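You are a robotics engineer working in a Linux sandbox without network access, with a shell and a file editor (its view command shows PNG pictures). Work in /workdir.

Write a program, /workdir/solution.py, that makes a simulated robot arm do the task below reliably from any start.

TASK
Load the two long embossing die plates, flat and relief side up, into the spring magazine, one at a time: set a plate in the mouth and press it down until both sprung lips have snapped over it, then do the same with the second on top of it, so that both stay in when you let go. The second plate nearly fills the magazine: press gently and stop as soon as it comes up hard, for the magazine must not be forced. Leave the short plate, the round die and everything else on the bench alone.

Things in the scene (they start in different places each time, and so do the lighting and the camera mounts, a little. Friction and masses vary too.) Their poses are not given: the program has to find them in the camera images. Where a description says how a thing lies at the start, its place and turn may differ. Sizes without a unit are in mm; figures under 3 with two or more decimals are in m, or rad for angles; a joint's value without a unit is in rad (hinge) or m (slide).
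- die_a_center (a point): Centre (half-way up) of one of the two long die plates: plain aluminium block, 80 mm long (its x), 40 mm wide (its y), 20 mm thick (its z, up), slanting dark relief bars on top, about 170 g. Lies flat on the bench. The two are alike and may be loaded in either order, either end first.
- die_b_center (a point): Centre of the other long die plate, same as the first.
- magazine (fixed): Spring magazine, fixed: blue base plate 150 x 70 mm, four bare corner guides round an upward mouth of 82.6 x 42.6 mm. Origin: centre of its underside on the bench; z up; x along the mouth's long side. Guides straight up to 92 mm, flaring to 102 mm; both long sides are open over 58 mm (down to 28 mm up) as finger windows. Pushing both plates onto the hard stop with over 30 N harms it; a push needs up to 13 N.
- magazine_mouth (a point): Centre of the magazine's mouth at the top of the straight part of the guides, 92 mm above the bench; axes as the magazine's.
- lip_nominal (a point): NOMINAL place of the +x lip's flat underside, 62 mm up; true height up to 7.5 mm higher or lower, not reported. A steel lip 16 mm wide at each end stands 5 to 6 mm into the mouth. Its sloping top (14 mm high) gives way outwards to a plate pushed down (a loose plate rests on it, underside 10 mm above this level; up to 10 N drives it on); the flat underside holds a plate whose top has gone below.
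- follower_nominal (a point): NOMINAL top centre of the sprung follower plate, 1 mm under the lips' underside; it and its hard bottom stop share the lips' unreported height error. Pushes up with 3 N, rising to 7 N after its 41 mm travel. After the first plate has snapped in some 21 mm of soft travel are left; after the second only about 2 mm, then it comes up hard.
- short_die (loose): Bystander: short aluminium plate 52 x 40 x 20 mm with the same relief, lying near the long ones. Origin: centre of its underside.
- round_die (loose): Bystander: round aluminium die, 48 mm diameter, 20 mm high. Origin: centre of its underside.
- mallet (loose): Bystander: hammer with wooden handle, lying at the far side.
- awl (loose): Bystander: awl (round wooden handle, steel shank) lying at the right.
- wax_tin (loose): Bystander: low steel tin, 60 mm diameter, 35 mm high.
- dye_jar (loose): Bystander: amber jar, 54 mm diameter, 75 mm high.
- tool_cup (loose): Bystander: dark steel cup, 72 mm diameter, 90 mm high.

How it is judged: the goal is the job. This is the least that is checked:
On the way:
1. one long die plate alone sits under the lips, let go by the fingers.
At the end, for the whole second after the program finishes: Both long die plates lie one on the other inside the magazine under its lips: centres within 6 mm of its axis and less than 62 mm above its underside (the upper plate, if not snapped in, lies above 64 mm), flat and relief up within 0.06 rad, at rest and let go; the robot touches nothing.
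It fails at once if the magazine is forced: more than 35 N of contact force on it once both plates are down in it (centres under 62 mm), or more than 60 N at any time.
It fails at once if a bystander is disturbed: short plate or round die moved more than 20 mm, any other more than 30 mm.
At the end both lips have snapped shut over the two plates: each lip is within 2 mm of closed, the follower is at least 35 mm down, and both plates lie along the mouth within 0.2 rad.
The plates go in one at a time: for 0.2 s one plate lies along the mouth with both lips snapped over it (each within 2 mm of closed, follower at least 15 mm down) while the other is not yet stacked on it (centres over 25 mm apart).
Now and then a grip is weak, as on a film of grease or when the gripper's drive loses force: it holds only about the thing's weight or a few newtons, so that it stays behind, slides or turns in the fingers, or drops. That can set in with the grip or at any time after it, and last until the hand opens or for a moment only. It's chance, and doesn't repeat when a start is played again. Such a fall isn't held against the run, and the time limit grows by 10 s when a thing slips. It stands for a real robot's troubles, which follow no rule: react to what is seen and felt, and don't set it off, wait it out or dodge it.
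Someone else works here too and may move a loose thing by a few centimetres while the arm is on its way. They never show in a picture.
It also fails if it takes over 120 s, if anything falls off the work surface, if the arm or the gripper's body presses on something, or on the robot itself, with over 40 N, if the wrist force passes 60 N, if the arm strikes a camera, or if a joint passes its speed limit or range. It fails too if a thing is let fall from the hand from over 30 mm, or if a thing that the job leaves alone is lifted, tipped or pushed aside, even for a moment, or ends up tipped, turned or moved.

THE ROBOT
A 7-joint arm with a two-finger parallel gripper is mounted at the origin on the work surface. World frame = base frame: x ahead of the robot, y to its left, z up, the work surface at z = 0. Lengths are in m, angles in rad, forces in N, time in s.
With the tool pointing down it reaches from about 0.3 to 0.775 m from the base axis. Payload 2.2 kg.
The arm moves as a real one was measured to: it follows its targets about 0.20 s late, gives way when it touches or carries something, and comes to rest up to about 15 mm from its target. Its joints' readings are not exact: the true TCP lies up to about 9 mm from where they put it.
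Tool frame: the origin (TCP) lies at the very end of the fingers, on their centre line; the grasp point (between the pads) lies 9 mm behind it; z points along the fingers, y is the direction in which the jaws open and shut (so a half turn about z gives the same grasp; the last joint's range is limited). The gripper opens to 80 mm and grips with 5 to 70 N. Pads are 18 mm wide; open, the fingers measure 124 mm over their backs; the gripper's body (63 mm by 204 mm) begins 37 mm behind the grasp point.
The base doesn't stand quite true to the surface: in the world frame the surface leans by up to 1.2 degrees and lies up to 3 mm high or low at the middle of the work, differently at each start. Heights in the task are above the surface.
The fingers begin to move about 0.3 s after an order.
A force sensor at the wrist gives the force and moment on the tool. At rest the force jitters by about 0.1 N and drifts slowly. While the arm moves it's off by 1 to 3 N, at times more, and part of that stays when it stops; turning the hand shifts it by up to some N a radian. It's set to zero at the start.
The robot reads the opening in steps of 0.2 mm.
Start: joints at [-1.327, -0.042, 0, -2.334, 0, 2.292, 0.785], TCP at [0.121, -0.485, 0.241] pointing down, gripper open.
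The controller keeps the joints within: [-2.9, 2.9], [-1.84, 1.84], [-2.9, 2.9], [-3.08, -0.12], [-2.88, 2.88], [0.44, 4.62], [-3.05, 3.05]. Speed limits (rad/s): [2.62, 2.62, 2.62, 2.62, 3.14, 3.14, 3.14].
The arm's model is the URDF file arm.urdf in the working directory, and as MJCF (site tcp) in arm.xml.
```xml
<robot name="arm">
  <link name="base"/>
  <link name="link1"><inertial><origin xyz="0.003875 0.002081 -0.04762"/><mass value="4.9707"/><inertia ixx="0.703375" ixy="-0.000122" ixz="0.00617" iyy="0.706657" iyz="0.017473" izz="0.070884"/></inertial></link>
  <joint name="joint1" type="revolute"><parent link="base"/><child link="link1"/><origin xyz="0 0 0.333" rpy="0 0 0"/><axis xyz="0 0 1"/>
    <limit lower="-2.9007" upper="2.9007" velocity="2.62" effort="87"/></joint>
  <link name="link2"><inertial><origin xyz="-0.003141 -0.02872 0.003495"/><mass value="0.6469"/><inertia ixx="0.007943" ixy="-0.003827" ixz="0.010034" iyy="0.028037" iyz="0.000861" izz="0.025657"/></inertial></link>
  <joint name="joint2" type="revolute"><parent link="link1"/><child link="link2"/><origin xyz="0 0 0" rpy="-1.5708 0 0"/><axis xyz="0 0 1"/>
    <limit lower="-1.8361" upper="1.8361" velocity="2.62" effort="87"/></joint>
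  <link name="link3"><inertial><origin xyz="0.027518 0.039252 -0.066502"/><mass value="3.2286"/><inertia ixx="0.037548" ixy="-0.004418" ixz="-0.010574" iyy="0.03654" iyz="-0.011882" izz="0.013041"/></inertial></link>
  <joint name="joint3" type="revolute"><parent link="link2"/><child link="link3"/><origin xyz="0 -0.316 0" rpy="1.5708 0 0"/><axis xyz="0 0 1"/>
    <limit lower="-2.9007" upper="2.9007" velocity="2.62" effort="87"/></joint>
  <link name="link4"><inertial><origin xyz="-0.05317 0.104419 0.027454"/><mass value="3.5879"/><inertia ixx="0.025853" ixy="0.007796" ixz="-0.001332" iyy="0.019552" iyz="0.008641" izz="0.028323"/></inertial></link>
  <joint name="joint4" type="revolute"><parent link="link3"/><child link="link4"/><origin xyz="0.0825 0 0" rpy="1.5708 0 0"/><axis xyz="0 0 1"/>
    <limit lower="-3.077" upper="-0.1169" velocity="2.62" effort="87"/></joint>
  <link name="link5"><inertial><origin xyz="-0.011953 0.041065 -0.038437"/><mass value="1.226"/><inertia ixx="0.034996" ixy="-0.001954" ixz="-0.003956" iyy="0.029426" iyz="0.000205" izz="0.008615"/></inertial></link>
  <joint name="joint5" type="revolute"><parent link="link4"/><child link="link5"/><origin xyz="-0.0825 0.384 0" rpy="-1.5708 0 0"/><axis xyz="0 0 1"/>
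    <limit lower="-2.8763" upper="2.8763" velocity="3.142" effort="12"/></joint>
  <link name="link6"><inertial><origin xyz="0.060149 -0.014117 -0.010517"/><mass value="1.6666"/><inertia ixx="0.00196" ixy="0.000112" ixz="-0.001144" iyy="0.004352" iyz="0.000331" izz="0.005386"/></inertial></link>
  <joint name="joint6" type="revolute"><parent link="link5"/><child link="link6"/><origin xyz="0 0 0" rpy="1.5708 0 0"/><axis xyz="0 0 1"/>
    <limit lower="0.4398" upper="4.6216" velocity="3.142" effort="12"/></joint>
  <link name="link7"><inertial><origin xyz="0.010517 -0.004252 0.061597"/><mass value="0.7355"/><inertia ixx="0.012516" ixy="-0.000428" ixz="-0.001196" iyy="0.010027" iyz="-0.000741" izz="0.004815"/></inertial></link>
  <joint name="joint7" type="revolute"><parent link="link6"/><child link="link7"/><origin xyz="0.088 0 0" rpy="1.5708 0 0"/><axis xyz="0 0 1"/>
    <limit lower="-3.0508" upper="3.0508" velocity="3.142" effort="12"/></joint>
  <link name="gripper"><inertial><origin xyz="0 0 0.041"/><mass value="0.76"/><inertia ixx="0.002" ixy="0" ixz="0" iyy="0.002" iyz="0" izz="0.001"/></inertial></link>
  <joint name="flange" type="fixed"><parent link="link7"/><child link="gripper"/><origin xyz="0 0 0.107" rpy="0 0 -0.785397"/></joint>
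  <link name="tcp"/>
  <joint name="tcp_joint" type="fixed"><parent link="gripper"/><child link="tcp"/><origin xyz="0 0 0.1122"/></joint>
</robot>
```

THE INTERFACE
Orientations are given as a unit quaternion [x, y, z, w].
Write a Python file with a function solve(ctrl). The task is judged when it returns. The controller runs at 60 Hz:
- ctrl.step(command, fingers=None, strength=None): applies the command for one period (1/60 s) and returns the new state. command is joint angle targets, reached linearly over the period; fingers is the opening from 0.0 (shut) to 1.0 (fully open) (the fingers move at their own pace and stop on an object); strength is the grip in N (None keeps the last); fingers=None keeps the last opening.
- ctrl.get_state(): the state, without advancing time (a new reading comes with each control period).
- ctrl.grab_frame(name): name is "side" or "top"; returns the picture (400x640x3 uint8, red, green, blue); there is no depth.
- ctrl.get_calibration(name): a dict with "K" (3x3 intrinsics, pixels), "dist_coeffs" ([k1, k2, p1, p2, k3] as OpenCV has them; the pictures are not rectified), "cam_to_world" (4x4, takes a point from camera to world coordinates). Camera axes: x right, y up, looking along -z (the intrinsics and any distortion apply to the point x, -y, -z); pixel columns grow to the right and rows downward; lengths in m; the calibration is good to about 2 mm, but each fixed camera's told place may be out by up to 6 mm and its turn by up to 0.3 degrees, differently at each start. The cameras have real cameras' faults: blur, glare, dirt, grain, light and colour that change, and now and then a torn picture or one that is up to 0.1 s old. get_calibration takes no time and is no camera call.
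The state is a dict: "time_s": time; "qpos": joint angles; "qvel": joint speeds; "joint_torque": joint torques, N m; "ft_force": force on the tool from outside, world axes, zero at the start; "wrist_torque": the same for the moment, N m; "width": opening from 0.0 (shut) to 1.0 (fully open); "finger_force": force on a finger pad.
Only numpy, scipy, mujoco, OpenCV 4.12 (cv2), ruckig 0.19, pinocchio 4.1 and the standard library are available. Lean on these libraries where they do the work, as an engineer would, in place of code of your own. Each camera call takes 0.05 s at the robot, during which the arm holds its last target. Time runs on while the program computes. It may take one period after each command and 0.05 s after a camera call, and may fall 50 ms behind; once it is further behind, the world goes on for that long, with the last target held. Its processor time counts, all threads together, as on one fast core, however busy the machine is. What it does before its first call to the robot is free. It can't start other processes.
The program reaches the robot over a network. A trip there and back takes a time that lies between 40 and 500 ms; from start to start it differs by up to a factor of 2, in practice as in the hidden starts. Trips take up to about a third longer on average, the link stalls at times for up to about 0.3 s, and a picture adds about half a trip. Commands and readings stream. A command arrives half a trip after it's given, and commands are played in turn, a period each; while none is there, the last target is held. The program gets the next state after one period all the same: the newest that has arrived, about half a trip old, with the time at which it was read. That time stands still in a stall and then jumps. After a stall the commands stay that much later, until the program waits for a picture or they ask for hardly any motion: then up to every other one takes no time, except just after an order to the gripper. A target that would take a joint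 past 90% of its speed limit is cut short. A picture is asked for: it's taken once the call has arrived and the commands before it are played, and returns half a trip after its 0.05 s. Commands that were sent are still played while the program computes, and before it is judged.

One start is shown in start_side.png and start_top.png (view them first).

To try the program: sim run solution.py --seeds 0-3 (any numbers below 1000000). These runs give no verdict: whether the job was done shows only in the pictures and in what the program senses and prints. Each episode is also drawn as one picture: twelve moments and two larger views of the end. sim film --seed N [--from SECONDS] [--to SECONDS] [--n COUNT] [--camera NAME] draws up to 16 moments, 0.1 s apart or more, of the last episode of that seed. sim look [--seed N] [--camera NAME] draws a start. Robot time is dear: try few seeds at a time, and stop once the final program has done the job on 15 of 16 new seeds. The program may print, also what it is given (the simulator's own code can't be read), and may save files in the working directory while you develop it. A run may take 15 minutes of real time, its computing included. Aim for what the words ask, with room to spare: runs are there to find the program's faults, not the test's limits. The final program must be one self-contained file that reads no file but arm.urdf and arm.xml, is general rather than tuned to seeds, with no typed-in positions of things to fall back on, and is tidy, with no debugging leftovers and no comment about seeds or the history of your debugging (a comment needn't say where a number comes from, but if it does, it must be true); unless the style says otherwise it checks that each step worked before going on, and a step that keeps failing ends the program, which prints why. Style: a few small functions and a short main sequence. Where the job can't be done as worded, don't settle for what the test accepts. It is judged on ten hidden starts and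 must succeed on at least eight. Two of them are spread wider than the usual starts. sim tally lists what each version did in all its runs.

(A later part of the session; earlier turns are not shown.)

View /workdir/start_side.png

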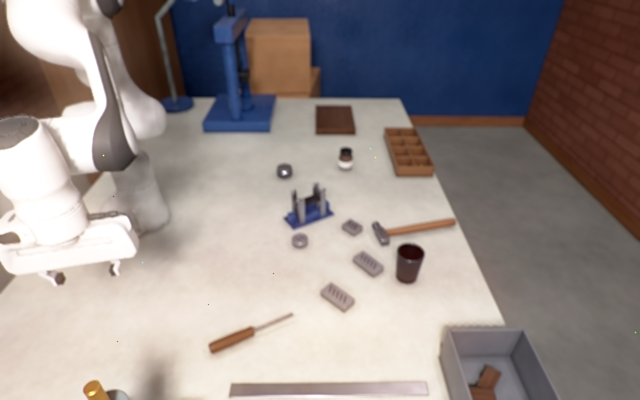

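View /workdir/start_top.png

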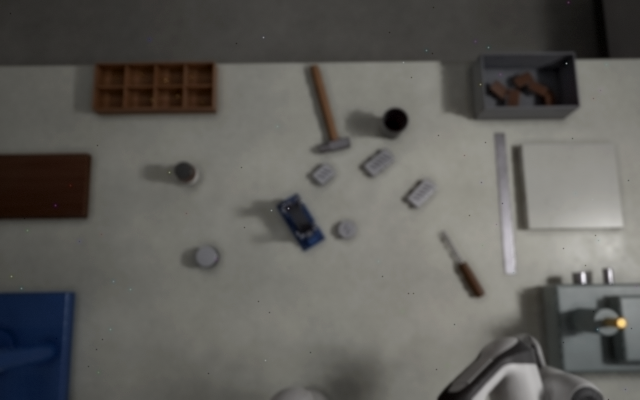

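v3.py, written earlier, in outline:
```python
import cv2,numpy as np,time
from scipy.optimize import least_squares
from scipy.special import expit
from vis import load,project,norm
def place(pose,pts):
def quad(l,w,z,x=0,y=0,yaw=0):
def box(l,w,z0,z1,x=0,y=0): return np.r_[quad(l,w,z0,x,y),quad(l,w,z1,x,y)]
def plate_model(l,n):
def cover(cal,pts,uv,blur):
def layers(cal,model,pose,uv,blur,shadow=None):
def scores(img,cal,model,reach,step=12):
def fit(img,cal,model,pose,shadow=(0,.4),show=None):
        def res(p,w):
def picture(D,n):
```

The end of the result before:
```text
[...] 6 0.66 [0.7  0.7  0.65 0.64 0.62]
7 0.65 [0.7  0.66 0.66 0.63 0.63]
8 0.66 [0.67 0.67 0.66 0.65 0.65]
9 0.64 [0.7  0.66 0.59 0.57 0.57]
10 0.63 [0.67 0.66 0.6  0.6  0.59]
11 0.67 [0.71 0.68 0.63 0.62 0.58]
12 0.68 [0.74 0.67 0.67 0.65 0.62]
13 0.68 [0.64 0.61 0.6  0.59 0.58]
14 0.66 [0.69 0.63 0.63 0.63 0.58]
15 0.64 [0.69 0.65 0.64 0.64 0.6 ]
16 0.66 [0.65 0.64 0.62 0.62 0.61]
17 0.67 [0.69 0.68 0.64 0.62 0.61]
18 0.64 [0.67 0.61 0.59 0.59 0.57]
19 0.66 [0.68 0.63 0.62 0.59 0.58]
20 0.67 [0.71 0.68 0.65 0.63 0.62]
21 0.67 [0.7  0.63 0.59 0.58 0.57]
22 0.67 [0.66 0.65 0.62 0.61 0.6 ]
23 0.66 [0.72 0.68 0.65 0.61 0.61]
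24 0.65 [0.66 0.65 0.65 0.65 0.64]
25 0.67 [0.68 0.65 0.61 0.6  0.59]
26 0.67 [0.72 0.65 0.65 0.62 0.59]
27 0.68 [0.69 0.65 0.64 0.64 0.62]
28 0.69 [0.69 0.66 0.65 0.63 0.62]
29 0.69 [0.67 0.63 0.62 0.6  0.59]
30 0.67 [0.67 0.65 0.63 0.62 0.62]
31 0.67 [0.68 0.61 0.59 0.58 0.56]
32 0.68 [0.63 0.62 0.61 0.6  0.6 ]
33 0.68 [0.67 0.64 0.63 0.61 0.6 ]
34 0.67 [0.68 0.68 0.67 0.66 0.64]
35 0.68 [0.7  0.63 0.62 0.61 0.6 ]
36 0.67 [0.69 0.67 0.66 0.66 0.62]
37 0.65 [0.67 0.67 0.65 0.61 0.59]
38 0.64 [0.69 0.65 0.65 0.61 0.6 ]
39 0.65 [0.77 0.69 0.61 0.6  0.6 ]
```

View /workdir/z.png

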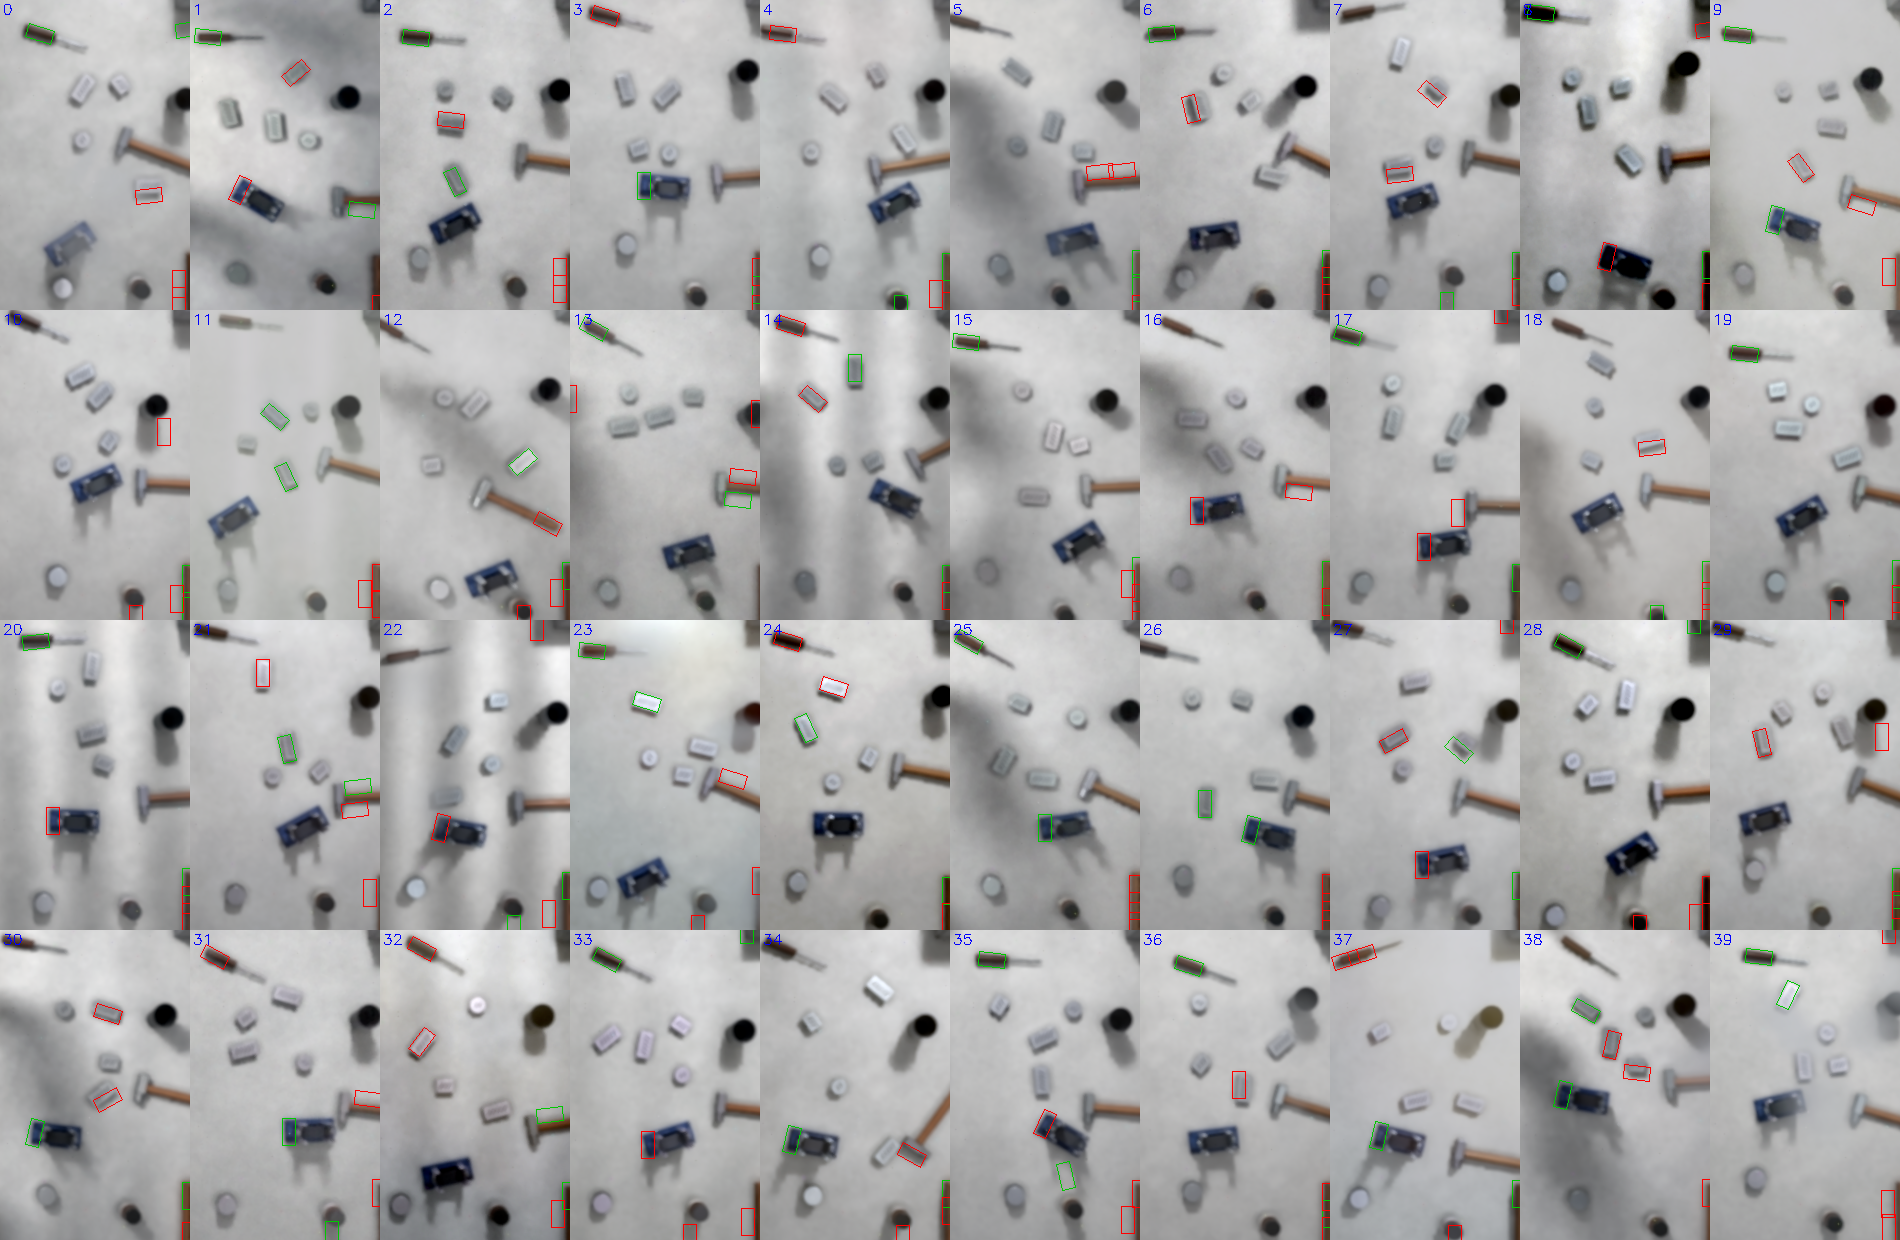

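```bash
cd /workdir; cat > v4.py <<'E'
from v3 import *
import sys
def band(a,s): return a-cv2.GaussianBlur(a,(0,0),s)
def scores(img,cal,model,shades,reach,sig,step=12):
    uv=project(cal,GRID).astype(np.float32)
    flat=cv2.remap(img,uv,None,cv2.INTER_LINEAR,borderMode=cv2.BORDER_REPLICATE)
    flat=band(flat/cv2.GaussianBlur(flat+3,(0,0),20),sig)
    i,j=np.array(GX.shape)//2; r=int(reach/CELL); win=uv[i-r:i+r+1,j-r:j+r+1].reshape(-1,2); out=[]
    for yaw in np.radians(np.arange(-90,90,step)):
        pose=(GX[i,j],GY[i,j],yaw)
        mask=(cover(cal,place(pose,model[0][0]),win,2)>.1).reshape(2*r+1,-1).astype(np.float32)
        T=band((layers(cal,model,pose,win,1.4)[:,3:]@shades).reshape(mask.shape),sig)
        T=(T-T[mask>0].mean())*mask; T/=np.linalg.norm(T)
        out.append(cv2.filter2D(flat,-1,T.astype(np.float32))/np.sqrt(cv2.filter2D(flat**2,-1,mask)+mask.sum()*.005**2))
    return np.array(out)
if __name__=='__main__':
    import pickle;T=[];R={}
    for i in range(40):
        D=load(i);im={n:picture(D,n).mean(2) for n in('top','side')};t=time.process_time()
        St=scores(im['top'],D['cal']['top'],PLATE,[-.3,-.3,-.2,-.2,.1,-.35],.066,2);Ss=scores(im['side'],D['cal']['side'],PLATE,[-.15,-.45,-.3,-.3,-.35,-.7],.066,3)
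        S=St+.7*np.array([cv2.dilate(s,np.ones((15,11))) for s in Ss])
        P=peaks(S,5);print(i,round(time.process_time()-t,2),np.round([p[3] for p in P],2),np.round([p[3] for p in peaks(St,3)],2),np.round([p[3] for p in peaks(Ss,3)],2));R[i]=P
        v=norm(cv2.remap(picture(D,'top'),project(D['cal']['top'],GRID).astype(np.float32),None,1)).copy()
        for k,p in enumerate(P[:3]):
            q=((place(p,quad(.08,.04,0))[:,:2]-[.27,-.51])/CELL).astype(np.int32);cv2.polylines(v,[q],1,(0,200,0) if k<2 else (0,0,255))
        cv2.putText(v,str(i),(2,14),0,.5,(255,0,0));T.append(v)
    cv2.imwrite('z.png',cv2.vconcat([cv2.hconcat(T[r*10:r*10+10]) for r in range(4)]));pickle.dump(R,open('cand.pkl','wb'))
E
OMP_NUM_THREADS=1 python3 v4.py
```

View /workdir/z.png

```text
0 0.18 [1.19 1.05 0.81 0.69 0.63] [0.81 0.67 0.54] [0.57 0.55 0.45]
1 0.18 [0.96 0.79 0.72 0.67 0.66] [0.69 0.52 0.51] [0.55 0.55 0.53]
2 0.18 [0.9  0.73 0.68 0.65 0.63] [0.53 0.45 0.44] [0.56 0.54 0.49]
3 0.16 [0.99 0.93 0.78 0.69 0.68] [0.63 0.62 0.6 ] [0.52 0.48 0.48]
4 0.17 [1.11 1.01 0.72 0.72 0.71] [0.75 0.68 0.56] [0.61 0.48 0.47]
5 0.18 [0.86 0.67 0.67 0.66 0.63] [0.54 0.49 0.47] [0.54 0.5  0.5 ]
6 0.18 [1.09 0.95 0.76 0.7  0.68] [0.68 0.67 0.56] [0.6  0.54 0.52]
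7 0.17 [1.05 1.02 0.71 0.7  0.67] [0.74 0.63 0.5 ] [0.61 0.49 0.47]
8 0.17 [1.09 1.   0.76 0.73 0.66] [0.7  0.61 0.51] [0.56 0.54 0.53]
9 0.18 [0.94 0.8  0.69 0.66 0.64] [0.56 0.46 0.45] [0.56 0.54 0.53]
10 0.18 [1.05 0.93 0.77 0.7  0.7 ] [0.71 0.57 0.51] [0.52 0.5  0.49]
11 0.18 [0.95 0.68 0.68 0.67 0.66] [0.6  0.53 0.49] [0.49 0.47 0.42]
12 0.18 [1.03 0.93 0.78 0.73 0.67] [0.77 0.76 0.59] [0.56 0.47 0.46]
13 0.18 [0.94 0.84 0.74 0.67 0.65] [0.64 0.54 0.5 ] [0.49 0.48 0.45]
14 0.18 [0.86 0.71 0.71 0.68 0.67] [0.5  0.49 0.47] [0.52 0.49 0.48]
15 0.18 [1.11 1.1  0.75 0.72 0.63] [0.8  0.65 0.55] [0.64 0.49 0.48]
16 0.18 [1.17 1.08 0.73 0.66 0.66] [0.79 0.71 0.51] [0.53 0.53 0.47]
17 0.18 [1.1  1.08 0.8  0.69 0.69] [0.74 0.71 0.57] [0.58 0.51 0.47]
18 0.18 [0.96 0.72 0.71 0.71 0.68] [0.65 0.52 0.46] [0.54 0.5  0.47]
19 0.18 [1.16 1.1  0.75 0.71 0.69] [0.74 0.74 0.61] [0.6  0.53 0.49]
20 0.18 [1.08 1.   0.69 0.67 0.64] [0.74 0.63 0.45] [0.53 0.49 0.47]
21 0.18 [1.07 0.83 0.75 0.7  0.68] [0.77 0.5  0.5 ] [0.5  0.48 0.48]
22 0.18 [1.05 0.97 0.78 0.72 0.67] [0.64 0.56 0.53] [0.63 0.59 0.53]
23 0.18 [1.18 1.17 0.82 0.68 0.67] [0.81 0.73 0.56] [0.62 0.54 0.54]
24 0.18 [1.18 1.12 0.86 0.69 0.68] [0.8  0.79 0.58] [0.56 0.47 0.45]
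25 0.18 [1.16 1.06 0.73 0.72 0.67] [0.75 0.72 0.49] [0.62 0.55 0.52]
26 0.18 [0.89 0.72 0.66 0.64 0.64] [0.65 0.53 0.46] [0.51 0.5  0.48]
27 0.18 [0.93 0.91 0.71 0.68 0.68] [0.61 0.58 0.48] [0.48 0.47 0.44]
28 0.18 [1.2  1.09 0.8  0.72 0.71] [0.78 0.76 0.6 ] [0.63 0.5  0.48]
29 0.18 [1.11 1.1  0.82 0.67 0.65] [0.71 0.64 0.56] [0.65 0.57 0.5 ]
30 0.19 [1.18 0.81 0.62 0.62 0.62] [0.76 0.46 0.45] [0.61 0.53 0.49]
31 0.2 [0.93 0.9  0.68 0.68 0.66] [0.68 0.66 0.5 ] [0.51 0.49 0.47]
32 0.19 [1.18 1.14 0.79 0.69 0.69] [0.77 0.76 0.59] [0.6  0.55 0.52]
33 0.19 [1.18 1.03 0.85 0.71 0.67] [0.81 0.72 0.62] [0.53 0.45 0.45]
34 0.19 [1.14 1.13 0.8  0.71 0.7 ] [0.79 0.76 0.56] [0.58 0.48 0.47]
35 0.2 [1.   0.92 0.74 0.71 0.67] [0.66 0.59 0.52] [0.5  0.49 0.49]
36 0.2 [0.96 0.9  0.7  0.69 0.69] [0.62 0.61 0.49] [0.55 0.51 0.48]
37 0.19 [1.16 1.07 0.83 0.69 0.67] [0.72 0.69 0.59] [0.63 0.54 0.52]
38 0.2 [0.73 0.73 0.71 0.68 0.66] [0.47 0.46 0.46] [0.56 0.52 0.51]
39 0.19 [1.08 1.05 0.8  0.66 0.66] [0.79 0.71 0.59] [0.5  0.47 0.45]
```

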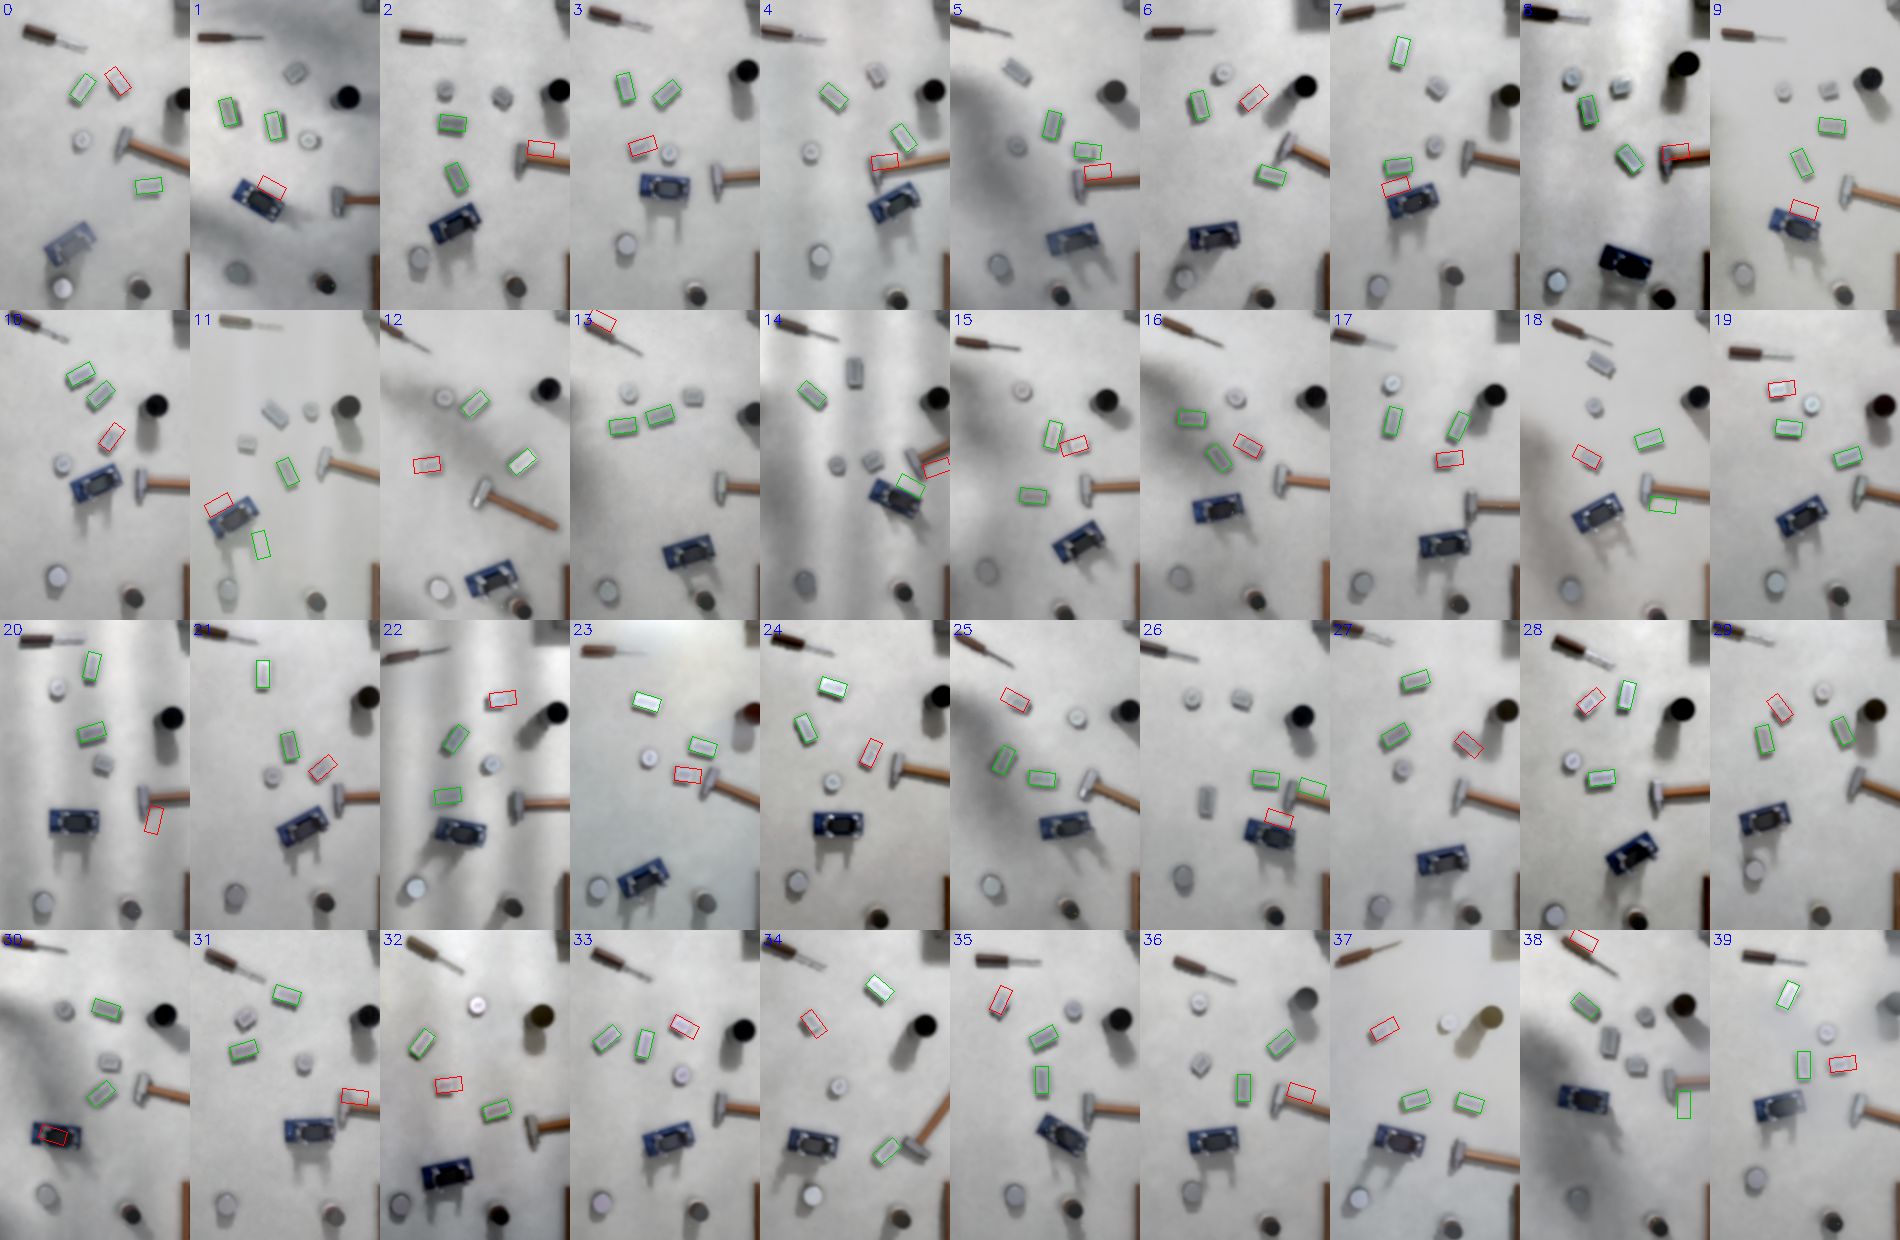

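```bash
cd /workdir; cat > v5.py <<'E'
from v4 import *
import pickle
R=pickle.load(open('cand.pkl','rb'))
fix={5:(1017,71,.7),11:(275,413,.75),14:(855,372,1.57),18:(1601,363,.5),26:(1207,801,1.62),38:(1610,1041,1.7)}
out={};sh={'top':[],'side':[]};C={'top':[],'side':[]}
for i in range(40):
    P=[p[:3] for p in R[i][:2]]
    if i in fix: u,v,a=fix[i];P[1]=(.27+u%190*CELL,-.51+v%310*CELL,a)
    if i==38: P[0]=(.27+(1585%190)*CELL,-.51+(1005%310)*CELL,.7)
    D=load(i);im={n:picture(D,n) for n in('top','side')};out[i]=[]
    for p in P:
        t=time.process_time()
        a,qa=fit(im['top'],D['cal']['top'],PLATE,p,show=sh['top']);t=time.process_time()-t
        c=[fit(im['side'],D['cal']['side'],PLATE,a[:3]+[0,dy,0]) for dy in(-.008,0,.008)];b,qb=max(c,key=lambda x:x[1])
        b,qb=fit(im['side'],D['cal']['side'],PLATE,b[:3],b[4:],show=sh['side'])
        out[i].append((a,b));print(i,'%.2f'%t,np.round([qa,qb],2),((b-a)[:3]*[1e3,1e3,57.3]).round(1),a[3:].round(2),b[3:].round(2),np.round([(x[0][1]-b[1])*1e3 for x in c],1))
        for n,x in(('top',a),('side',b)):
            cal=D['cal'][n];cc=project(cal,np.r_[x[:2],.01]).round().astype(int);uv=(np.mgrid[-45:46,-45:46].reshape(2,-1).T+cc).astype(np.float32);uv=uv[cover(cal,place(x,PLATE[0][0]),uv,3)>.05]
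            k=np.linalg.lstsq(layers(cal,PLATE,x,uv,x[3],x[4:]),im[n][uv[:,1].astype(int),uv[:,0].astype(int)].mean(1),rcond=None)[0];C[n].append(k[3:]/k[0])
pickle.dump(out,open('lab.pkl','wb'))
for n in C:
    print(n);print(np.percentile(C[n],[10,30,50,70,90],axis=0).round(2))
    T=[cv2.resize(np.c_[s[22:68,22:68].transpose(0,2,1),s[22:68,113:159].transpose(0,2,1)].transpose(0,2,1)[:,:,::-1].clip(0,255).astype(np.uint8),None,fx=2.5,fy=2.5) for s in sh[n]]
    cv2.imwrite(f'f_{n}.png',cv2.vconcat([cv2.hconcat(T[r*8:r*8+8]) for r in range(10)]))
E
OMP_NUM_THREADS=1 python3 v5.py
```

View /workdir/f_top.png

View /workdir/f_side.png

```text
0 0.07 [0.93 0.94] [-2.1 -4.4  0.5] [ 2.04 -0.27  0.79] [ 1.54 -0.4  -0.08] [-1.1  2.5  4.6]
0 0.08 [0.9  0.91] [-3.2  2.4  2. ] [ 1.84 -0.12 19.62] [ 1.43 -3.47  1.38] [ 0.2 -0.  -0.1]
1 0.08 [0.94 0.96] [  6.6 -16.2   2.1] [1.6  1.05 0.37] [1.15 0.43 0.34] [-0.  -0.3 21.6]
1 0.07 [0.5  0.93] [  3.5 -16.4   7.5] [ 1.51 -0.03 -0.24] [1.13 0.63 0.39] [-0.8 -0.1 21.5]
2 0.09 [0.92 0.97] [-1.8 -1.2  0.7] [ 2.32 -0.14  1.  ] [ 1.32  0.36 -1.06] [ 0.6 -0.  -0.1]
2 0.10 [0.94 0.96] [ 4.3  2.7 -2.2] [ 2.47 -0.03  0.46] [ 1.56 -0.04 -0.01] [-0.2 -0.   0.1]
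3 0.09 [0.73 0.97] [ 3.9 -3.9  3.2] [ 1.69 -0.18  0.55] [ 1.32 -1.23 -0.52] [-0.4 -0.2  0.1]
3 0.08 [0.89 0.98] [ 4.3 -0.4  1.4] [1.62 0.07 1.15] [ 1.65  0.   -0.8 ] [0.5 0.1 0.3]
4 0.09 [0.86 0.98] [ 0.3 -0.9  0.2] [ 1.34 -0.01  0.91] [1.49 0.01 0.02] [-0.8 -0.2  0.1]
4 0.08 [0.9  0.89] [ 2.3 -2.1  5.9] [1.9  0.09 0.99] [2.26 0.49 2.12] [-1.9 -1.9 -1.1]
5 0.07 [0.9  0.97] [ 4.3 -0.3  2.7] [1.57 0.63 0.68] [1.7  0.09 1.34] [-1.3  0.1  0.1]
5 0.08 [0.93 0.76] [-1.4 -9.9  0.8] [1.95 0.44 0.32] [1.32 0.57 0.47] [ 0.7  8.  18.3]
6 0.09 [0.87 0.84] [-9.9 16.9 -3.1] [ 2.24 -0.35  0.17] [  2.58  -9.98 -19.43] [-36.6  -0.3  -7.9]
6 0.08 [0.9  0.96] [-7.7 11.1 -4.5] [ 2.95 -0.31  0.25] [ 2.07 -0.05  1.3 ] [-16.2  -0.3  -2.9]
7 0.10 [0.86 0.97] [-7.8  6.7  1.1] [ 1.72 -0.68  1.35] [ 1.19 -0.16  0.87] [-0.6  0.  -0. ]
7 0.06 [0.97 0.94] [-5.1  1.3  0.7] [ 1.85 -0.22  0.68] [ 2.2  -0.02  1.01] [-0.1 -0.1  0.9]
8 0.08 [0.88 0.98] [-3.3 -6.8 -0.8] [ 1.37 -0.29  1.13] [2.   0.16 1.94] [-0.   0.5  0.6]
8 0.10 [0.83 0.96] [-4.7 -3.   0.6] [ 1.81 -0.44  0.72] [ 1.57 -3.7  -2.13] [0.2 2.8 2.1]
9 0.09 [0.86 0.97] [-10.6  -4.6   0.2] [1.86 0.34 0.94] [ 1.23  3.56 -0.45] [0.2 1.5 0.3]
9 0.08 [0.91 0.97] [-11.4  -1.5  -3.4] [2.13 0.36 1.06] [1.31 0.36 0.82] [-0.2  0.1  0.2]
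10 0.06 [0.88 0.97] [4.  3.9 1.7] [ 2.11 -0.12  0.51] [ 1.69  0.03 -0.74] [0.2 0.1 1.1]
10 0.09 [0.83 0.96] [3.9 2.8 1.5] [ 1.79 -0.11  0.93] [ 1.55 -0.14 -1.14] [-15.3   0.9   0.6]
11 0.12 [0.88 0.97] [ 5.1 -0.   0.3] [1.84 0.08 0.98] [ 1.69  0.28 -1.18] [0.8 0.1 1.4]
11 0.08 [0.83 0.97] [ 7.  -6.7  2. ] [1.17 0.08 0.36] [ 1.57 -0.07  1.34] [-1.5 -0.7  0.8]
12 0.08 [0.99 0.86] [0.  7.2 1.3] [1.99 0.36 0.38] [1.7  0.06 0.56] [-2.6 -1.5  0. ]
12 0.08 [0.86 0.93] [-2.5 -1.6  5.1] [2.12 2.5  1.69] [ 1.61 -5.62  3.07] [-0.1  0.1 -0.1]
13 0.08 [0.87 0.8 ] [-12.   -0.1   2.4] [1.81 0.29 0.77] [ 1.76  0.34 -0.02] [-0.5  0.2 16.4]
13 0.08 [0.92 0.84] [-9.  14.5 -2.4] [1.76 0.41 0.69] [ 2.51 -0.04  0.71] [-15.3  -8.5  -0.2]
14 0.09 [0.85 0.91] [ -2.7 -11.8   1.6] [ 1.4  -0.01  0.11] [1.41 4.07 0.39] [0.1 0.4 2.6]
14 0.08 [0.93 0.96] [ -0.3 -11.9  -3.2] [1.85 0.23 0.48] [1.43 0.12 1.18] [0.1 0.1 0. ]
15 0.05 [0.92 0.95] [  2.1 -10.2   2.7] [1.68 0.52 0.64] [1.35 0.93 0.38] [1.6 0.4 0.7]
15 0.08 [0.82 0.97] [ 0.9 -7.8  3.2] [1.48 0.01 0.52] [1.12 0.54 0.61] [ 0.  -0.   1.8]
16 0.08 [0.84 0.94] [6.8 2.2 0.4] [2.81 0.32 0.38] [ 1.89 -0.01 -0.01] [-4.5 -2.7  0.4]
16 0.06 [0.85 0.84] [19.4  4.4  9.1] [2.7  0.36 0.21] [  3.05  19.95 -27.13] [-18.1  -1.2  -2.5]
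17 0.09 [0.85 0.93] [ 4.8 -0.3  1.8] [ 1.72 -0.4   0.79] [ 1.67 -0.15  0.31] [-4.9 -0.4 -1.2]
17 0.09 [0.76 0.85] [-3.1  7.9  8.6] [ 4.3  -1.72  2.41] [ 3.21  2.01 -4.82] [-4.  -4.8  1.2]
18 0.07 [0.94 0.91] [0.8 7.6 3.8] [1.49 0.46 0.79] [ 1.52 -0.32  1.08] [-18.9   0.1  -0. ]
18 0.08 [0.9  0.87] [-3.2 -9.6  1.2] [2.28 0.64 0.49] [1.53 0.58 0.68] [ 0.1  3.5 21. ]
19 0.06 [0.92 0.94] [-3.1 -4.7  2.4] [1.61 0.04 0.97] [ 1.41 -0.06  0.24] [-0.   0.   0.9]
19 0.06 [0.96 0.91] [-2.  -8.6  0.7] [ 2.06 -0.05  0.62] [ 1.47 -0.24 -0.02] [ 0.  -0.  16.5]
20 0.07 [0.89 0.95] [-1.9  4.8  1.5] [ 1.76 -0.05  0.91] [ 1.6   0.9  -0.55] [-12.   -0.   -0.3]
20 0.07 [0.86 0.96] [-3.1  2.4  3. ] [ 2.51 -0.06  0.68] [ 1.3  -0.13  0.41] [ 0.   0.  -0.1]
21 0.07 [0.89 0.93] [-12.6   1.9  -0.7] [ 1.87 -0.02  0.58] [ 1.72  0.21 -0.21] [-5.6 -0.1  0.1]
21 0.07 [0.89 0.95] [-13.   -8.    3.3] [ 1.94 -0.05  0.58] [ 1.69 -0.09  1.54] [0.4 0.8 1.9]
22 0.06 [0.78 0.93] [ 3.5 -5.  -1.5] [ 2.28 -0.11  0.27] [ 2.01 -0.38  0.56] [ 1.1 -0.3 11.4]
22 0.11 [0.9  0.91] [6.5 5.1 3.8] [ 3.82 -2.39  7.58] [ 1.14 -0.57  0.86] [-11.4 -11.6  -0.2]
23 0.06 [0.98 0.85] [-6.2  6.1  1.5] [ 1.69 -0.15  0.5 ] [ 1.51 -7.48 -2.17] [-20.9   0.5  -0.2]
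23 0.06 [0.97 0.81] [-9.   4.1  3.7] [ 1.96 -0.11  0.56] [ 1.4   0.35 -0.28] [-17.6  -0.   -0.6]
24 0.05 [0.92 0.97] [  4.1 -22.    1.5] [ 1.84 -0.16  0.25] [ 1.35 -0.26 -0.63] [-0.4 -0.5 26.7]
24 0.07 [0.98 0.91] [  1.4 -17.7   0. ] [ 1.65 -0.22  0.58] [ 1.69 -0.1   0.94] [ 0.8 10.8 41.6]
25 0.07 [0.93 0.97] [ 7.6  5.2 -1.8] [2.21 0.58 0.6 ] [1.3  0.52 0.69] [-13.5  -0.1   0. ]
25 0.06 [0.81 0.94] [ 8.7 11.   1. ] [2.15 0.11 0.14] [ 1.52 -0.52 -0.3 ] [-19.9  -7.9   0.7]
26 0.09 [0.84 0.94] [ 0.7 -8.6 -1. ] [1.98 0.16 0.87] [ 1.16 -0.02 -0.  ] [-0.1  0.1 34.5]
26 0.09 [0.97 0.93] [ 5.2 -6.7 -2.1] [1.8  0.03 0.88] [ 1.67 -0.05  1.28] [-0.  0. -0.]
27 0.08 [0.88 0.97] [-11.1   4.6   1.8] [ 1.91 -0.44  0.93] [ 1.21 -0.27  0.83] [0.  0.3 0.2]
27 0.09 [0.9  0.98] [-8.9  2.8  1.5] [ 1.77 -0.37  1.06] [1.59 0.22 1.25] [ 0.1  0.  -0.2]
28 0.07 [0.95 0.96] [-0.3 -3.2  2.7] [ 1.73 -0.57  1.19] [ 1.38 -0.47  1.02] [-0.   0.5  0.8]
28 0.08 [0.94 0.88] [-1.8  5.5  4.6] [ 1.78 -0.23  0.74] [1.47 0.01 0.01] [-13.9  -0.3   0.2]
29 0.11 [0.86 0.97] [-3.3  3.8 -0.9] [ 1.81 -0.19  0.38] [ 2.22 -0.13  1.23] [-2.9 -2.4  0.2]
29 0.08 [0.35 0.9 ] [-5.8 -0.6 -2.6] [ 1.12 -0.25  0.66] [2.16 0.08 0.56] [-1.7 -0.3  2.7]
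30 0.11 [0.8  0.96] [7.9 1.6 3.5] [1.68 0.62 0.73] [1.49 6.87 4.72] [-0.1  0.3  0.2]
30 0.08 [0.9  0.97] [6.1 1.7 0.9] [1.67 0.47 0.29] [1.37 0.79 0.76] [-1.3  0.5 -0. ]
31 0.10 [0.93 0.88] [-13.9  -2.4   2. ] [ 2.83 -0.14  0.49] [ 1.24 -0.02  0.  ] [ 0.1 -0.   0.1]
31 0.07 [0.88 0.93] [-14.1  -6.8   2.1] [ 1.74 -0.15  0.72] [ 1.43 -0.12  1.2 ] [ 0.1 -0.2 38.5]
32 0.06 [0.9  0.97] [-0.7  1.9  3.1] [ 1.79 -0.2   0.94] [ 1.33 -0.09  0.71] [-0.   0.   0.1]
32 0.06 [0.95 0.97] [-0.8 -2.9 -0.3] [ 1.81 -0.15  0.7 ] [ 1.35 -0.68 -0.03] [-0.4  0.1  0.1]
33 0.05 [0.92 0.88] [-1.8  1.4  1.4] [ 1.96 -0.19  0.83] [ 1.71 -0.    0.01] [-9.5 -0.   0.5]
33 0.06 [0.9  0.97] [ 0.1 -3.4 -2.4] [ 1.63 -0.33  0.72] [ 1.35  0.16 -0.23] [-0.4  0.1 -0.3]
34 0.07 [0.56 0.89] [ 0.1 -0.9  0.3] [ 2.16 -0.4   0.28] [  2.73   8.7  -12.04] [-2.7 -7.7 -6. ]
34 0.07 [0.97 0.86] [ 0.9  1.4 -0.4] [ 1.53 -0.54  0.65] [ 1.32 -0.55  0.75] [-1.3  0.1  0.6]
35 0.07 [0.93 0.95] [-2.9 -4.6  1.7] [2.14 0.18 1.11] [1.6  0.1  0.18] [-0.1  0.1 -0.7]
35 0.08 [0.91 0.97] [-3.4 -7.1  2.2] [1.84 1.37 4.31] [1.51 0.31 1.08] [-0.   0.3 12.6]
36 0.07 [0.92 0.97] [-2.8  9.6  1.9] [ 1.74 -0.27  2.29] [1.31 0.28 0.24] [-19.4   0.3   0. ]
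36 0.08 [0.57 0.9 ] [-2.1  9.5 -0.1] [ 1.7  -0.1   0.89] [ 1.38 -0.06  0.34] [-1.7 -0.9  0.2]
37 0.08 [0.93 0.86] [-6.1 -3.4  3.9] [ 2.08 -0.41  0.53] [ 1.4  0.  -0. ] [-1.2 -0.9  0.1]
37 0.08 [0.9  0.96] [-6.2 -9.5  0.2] [ 1.93 -0.71  0.91] [ 1.39 -0.44  0.99] [ 0.1  0.  32.5]
38 0.08 [0.86 0.98] [-9.3 -1.7 -0.8] [1.07 0.17 0.3 ] [1.75 0.42 1.14] [-3.1 -0.3 -0.5]
38 0.08 [0.92 0.96] [-5.8  0.4 -2.4] [1.99 0.48 0.57] [1.55 0.53 0.91] [-0.5 -0.6 -0.1]
39 0.07 [0.91 0.98] [ 6.3 -5.2 -0.3] [ 1.59 -0.58  0.61] [ 1.48 -0.79  0.16] [-0.7  0.  -0.4]
39 0.07 [0.9 0.9] [7.3 2.7 1.7] [ 1.82 -0.12  2.23] [ 2.03  1.46 -1.16] [ 1.  -0.6 -0.9]
top
[[-0.69 -1.   -0.42 -0.74 -0.45 -0.2  -0.52]
 [-0.5  -0.68 -0.12 -0.44 -0.33 -0.11 -0.42]
 [-0.31 -0.51  0.08 -0.36 -0.18 -0.06 -0.36]
 [-0.17 -0.43  0.3  -0.24 -0.07  0.   -0.31]
 [ 0.02 -0.32  0.69 -0.07  0.13  0.15 -0.22]]
side
[[-0.3  -0.97 -0.76 -0.53 -0.42 -0.4  -0.73]
 [-0.02 -0.49 -0.34 -0.37 -0.34 -0.33 -0.62]
 [ 0.1  -0.23 -0.14 -0.24 -0.25 -0.29 -0.57]
 [ 0.23 -0.09  0.   -0.01 -0.16 -0.23 -0.48]
 [ 1.03  0.88  0.46  0.41  0.26 -0.04 -0.34]]
```

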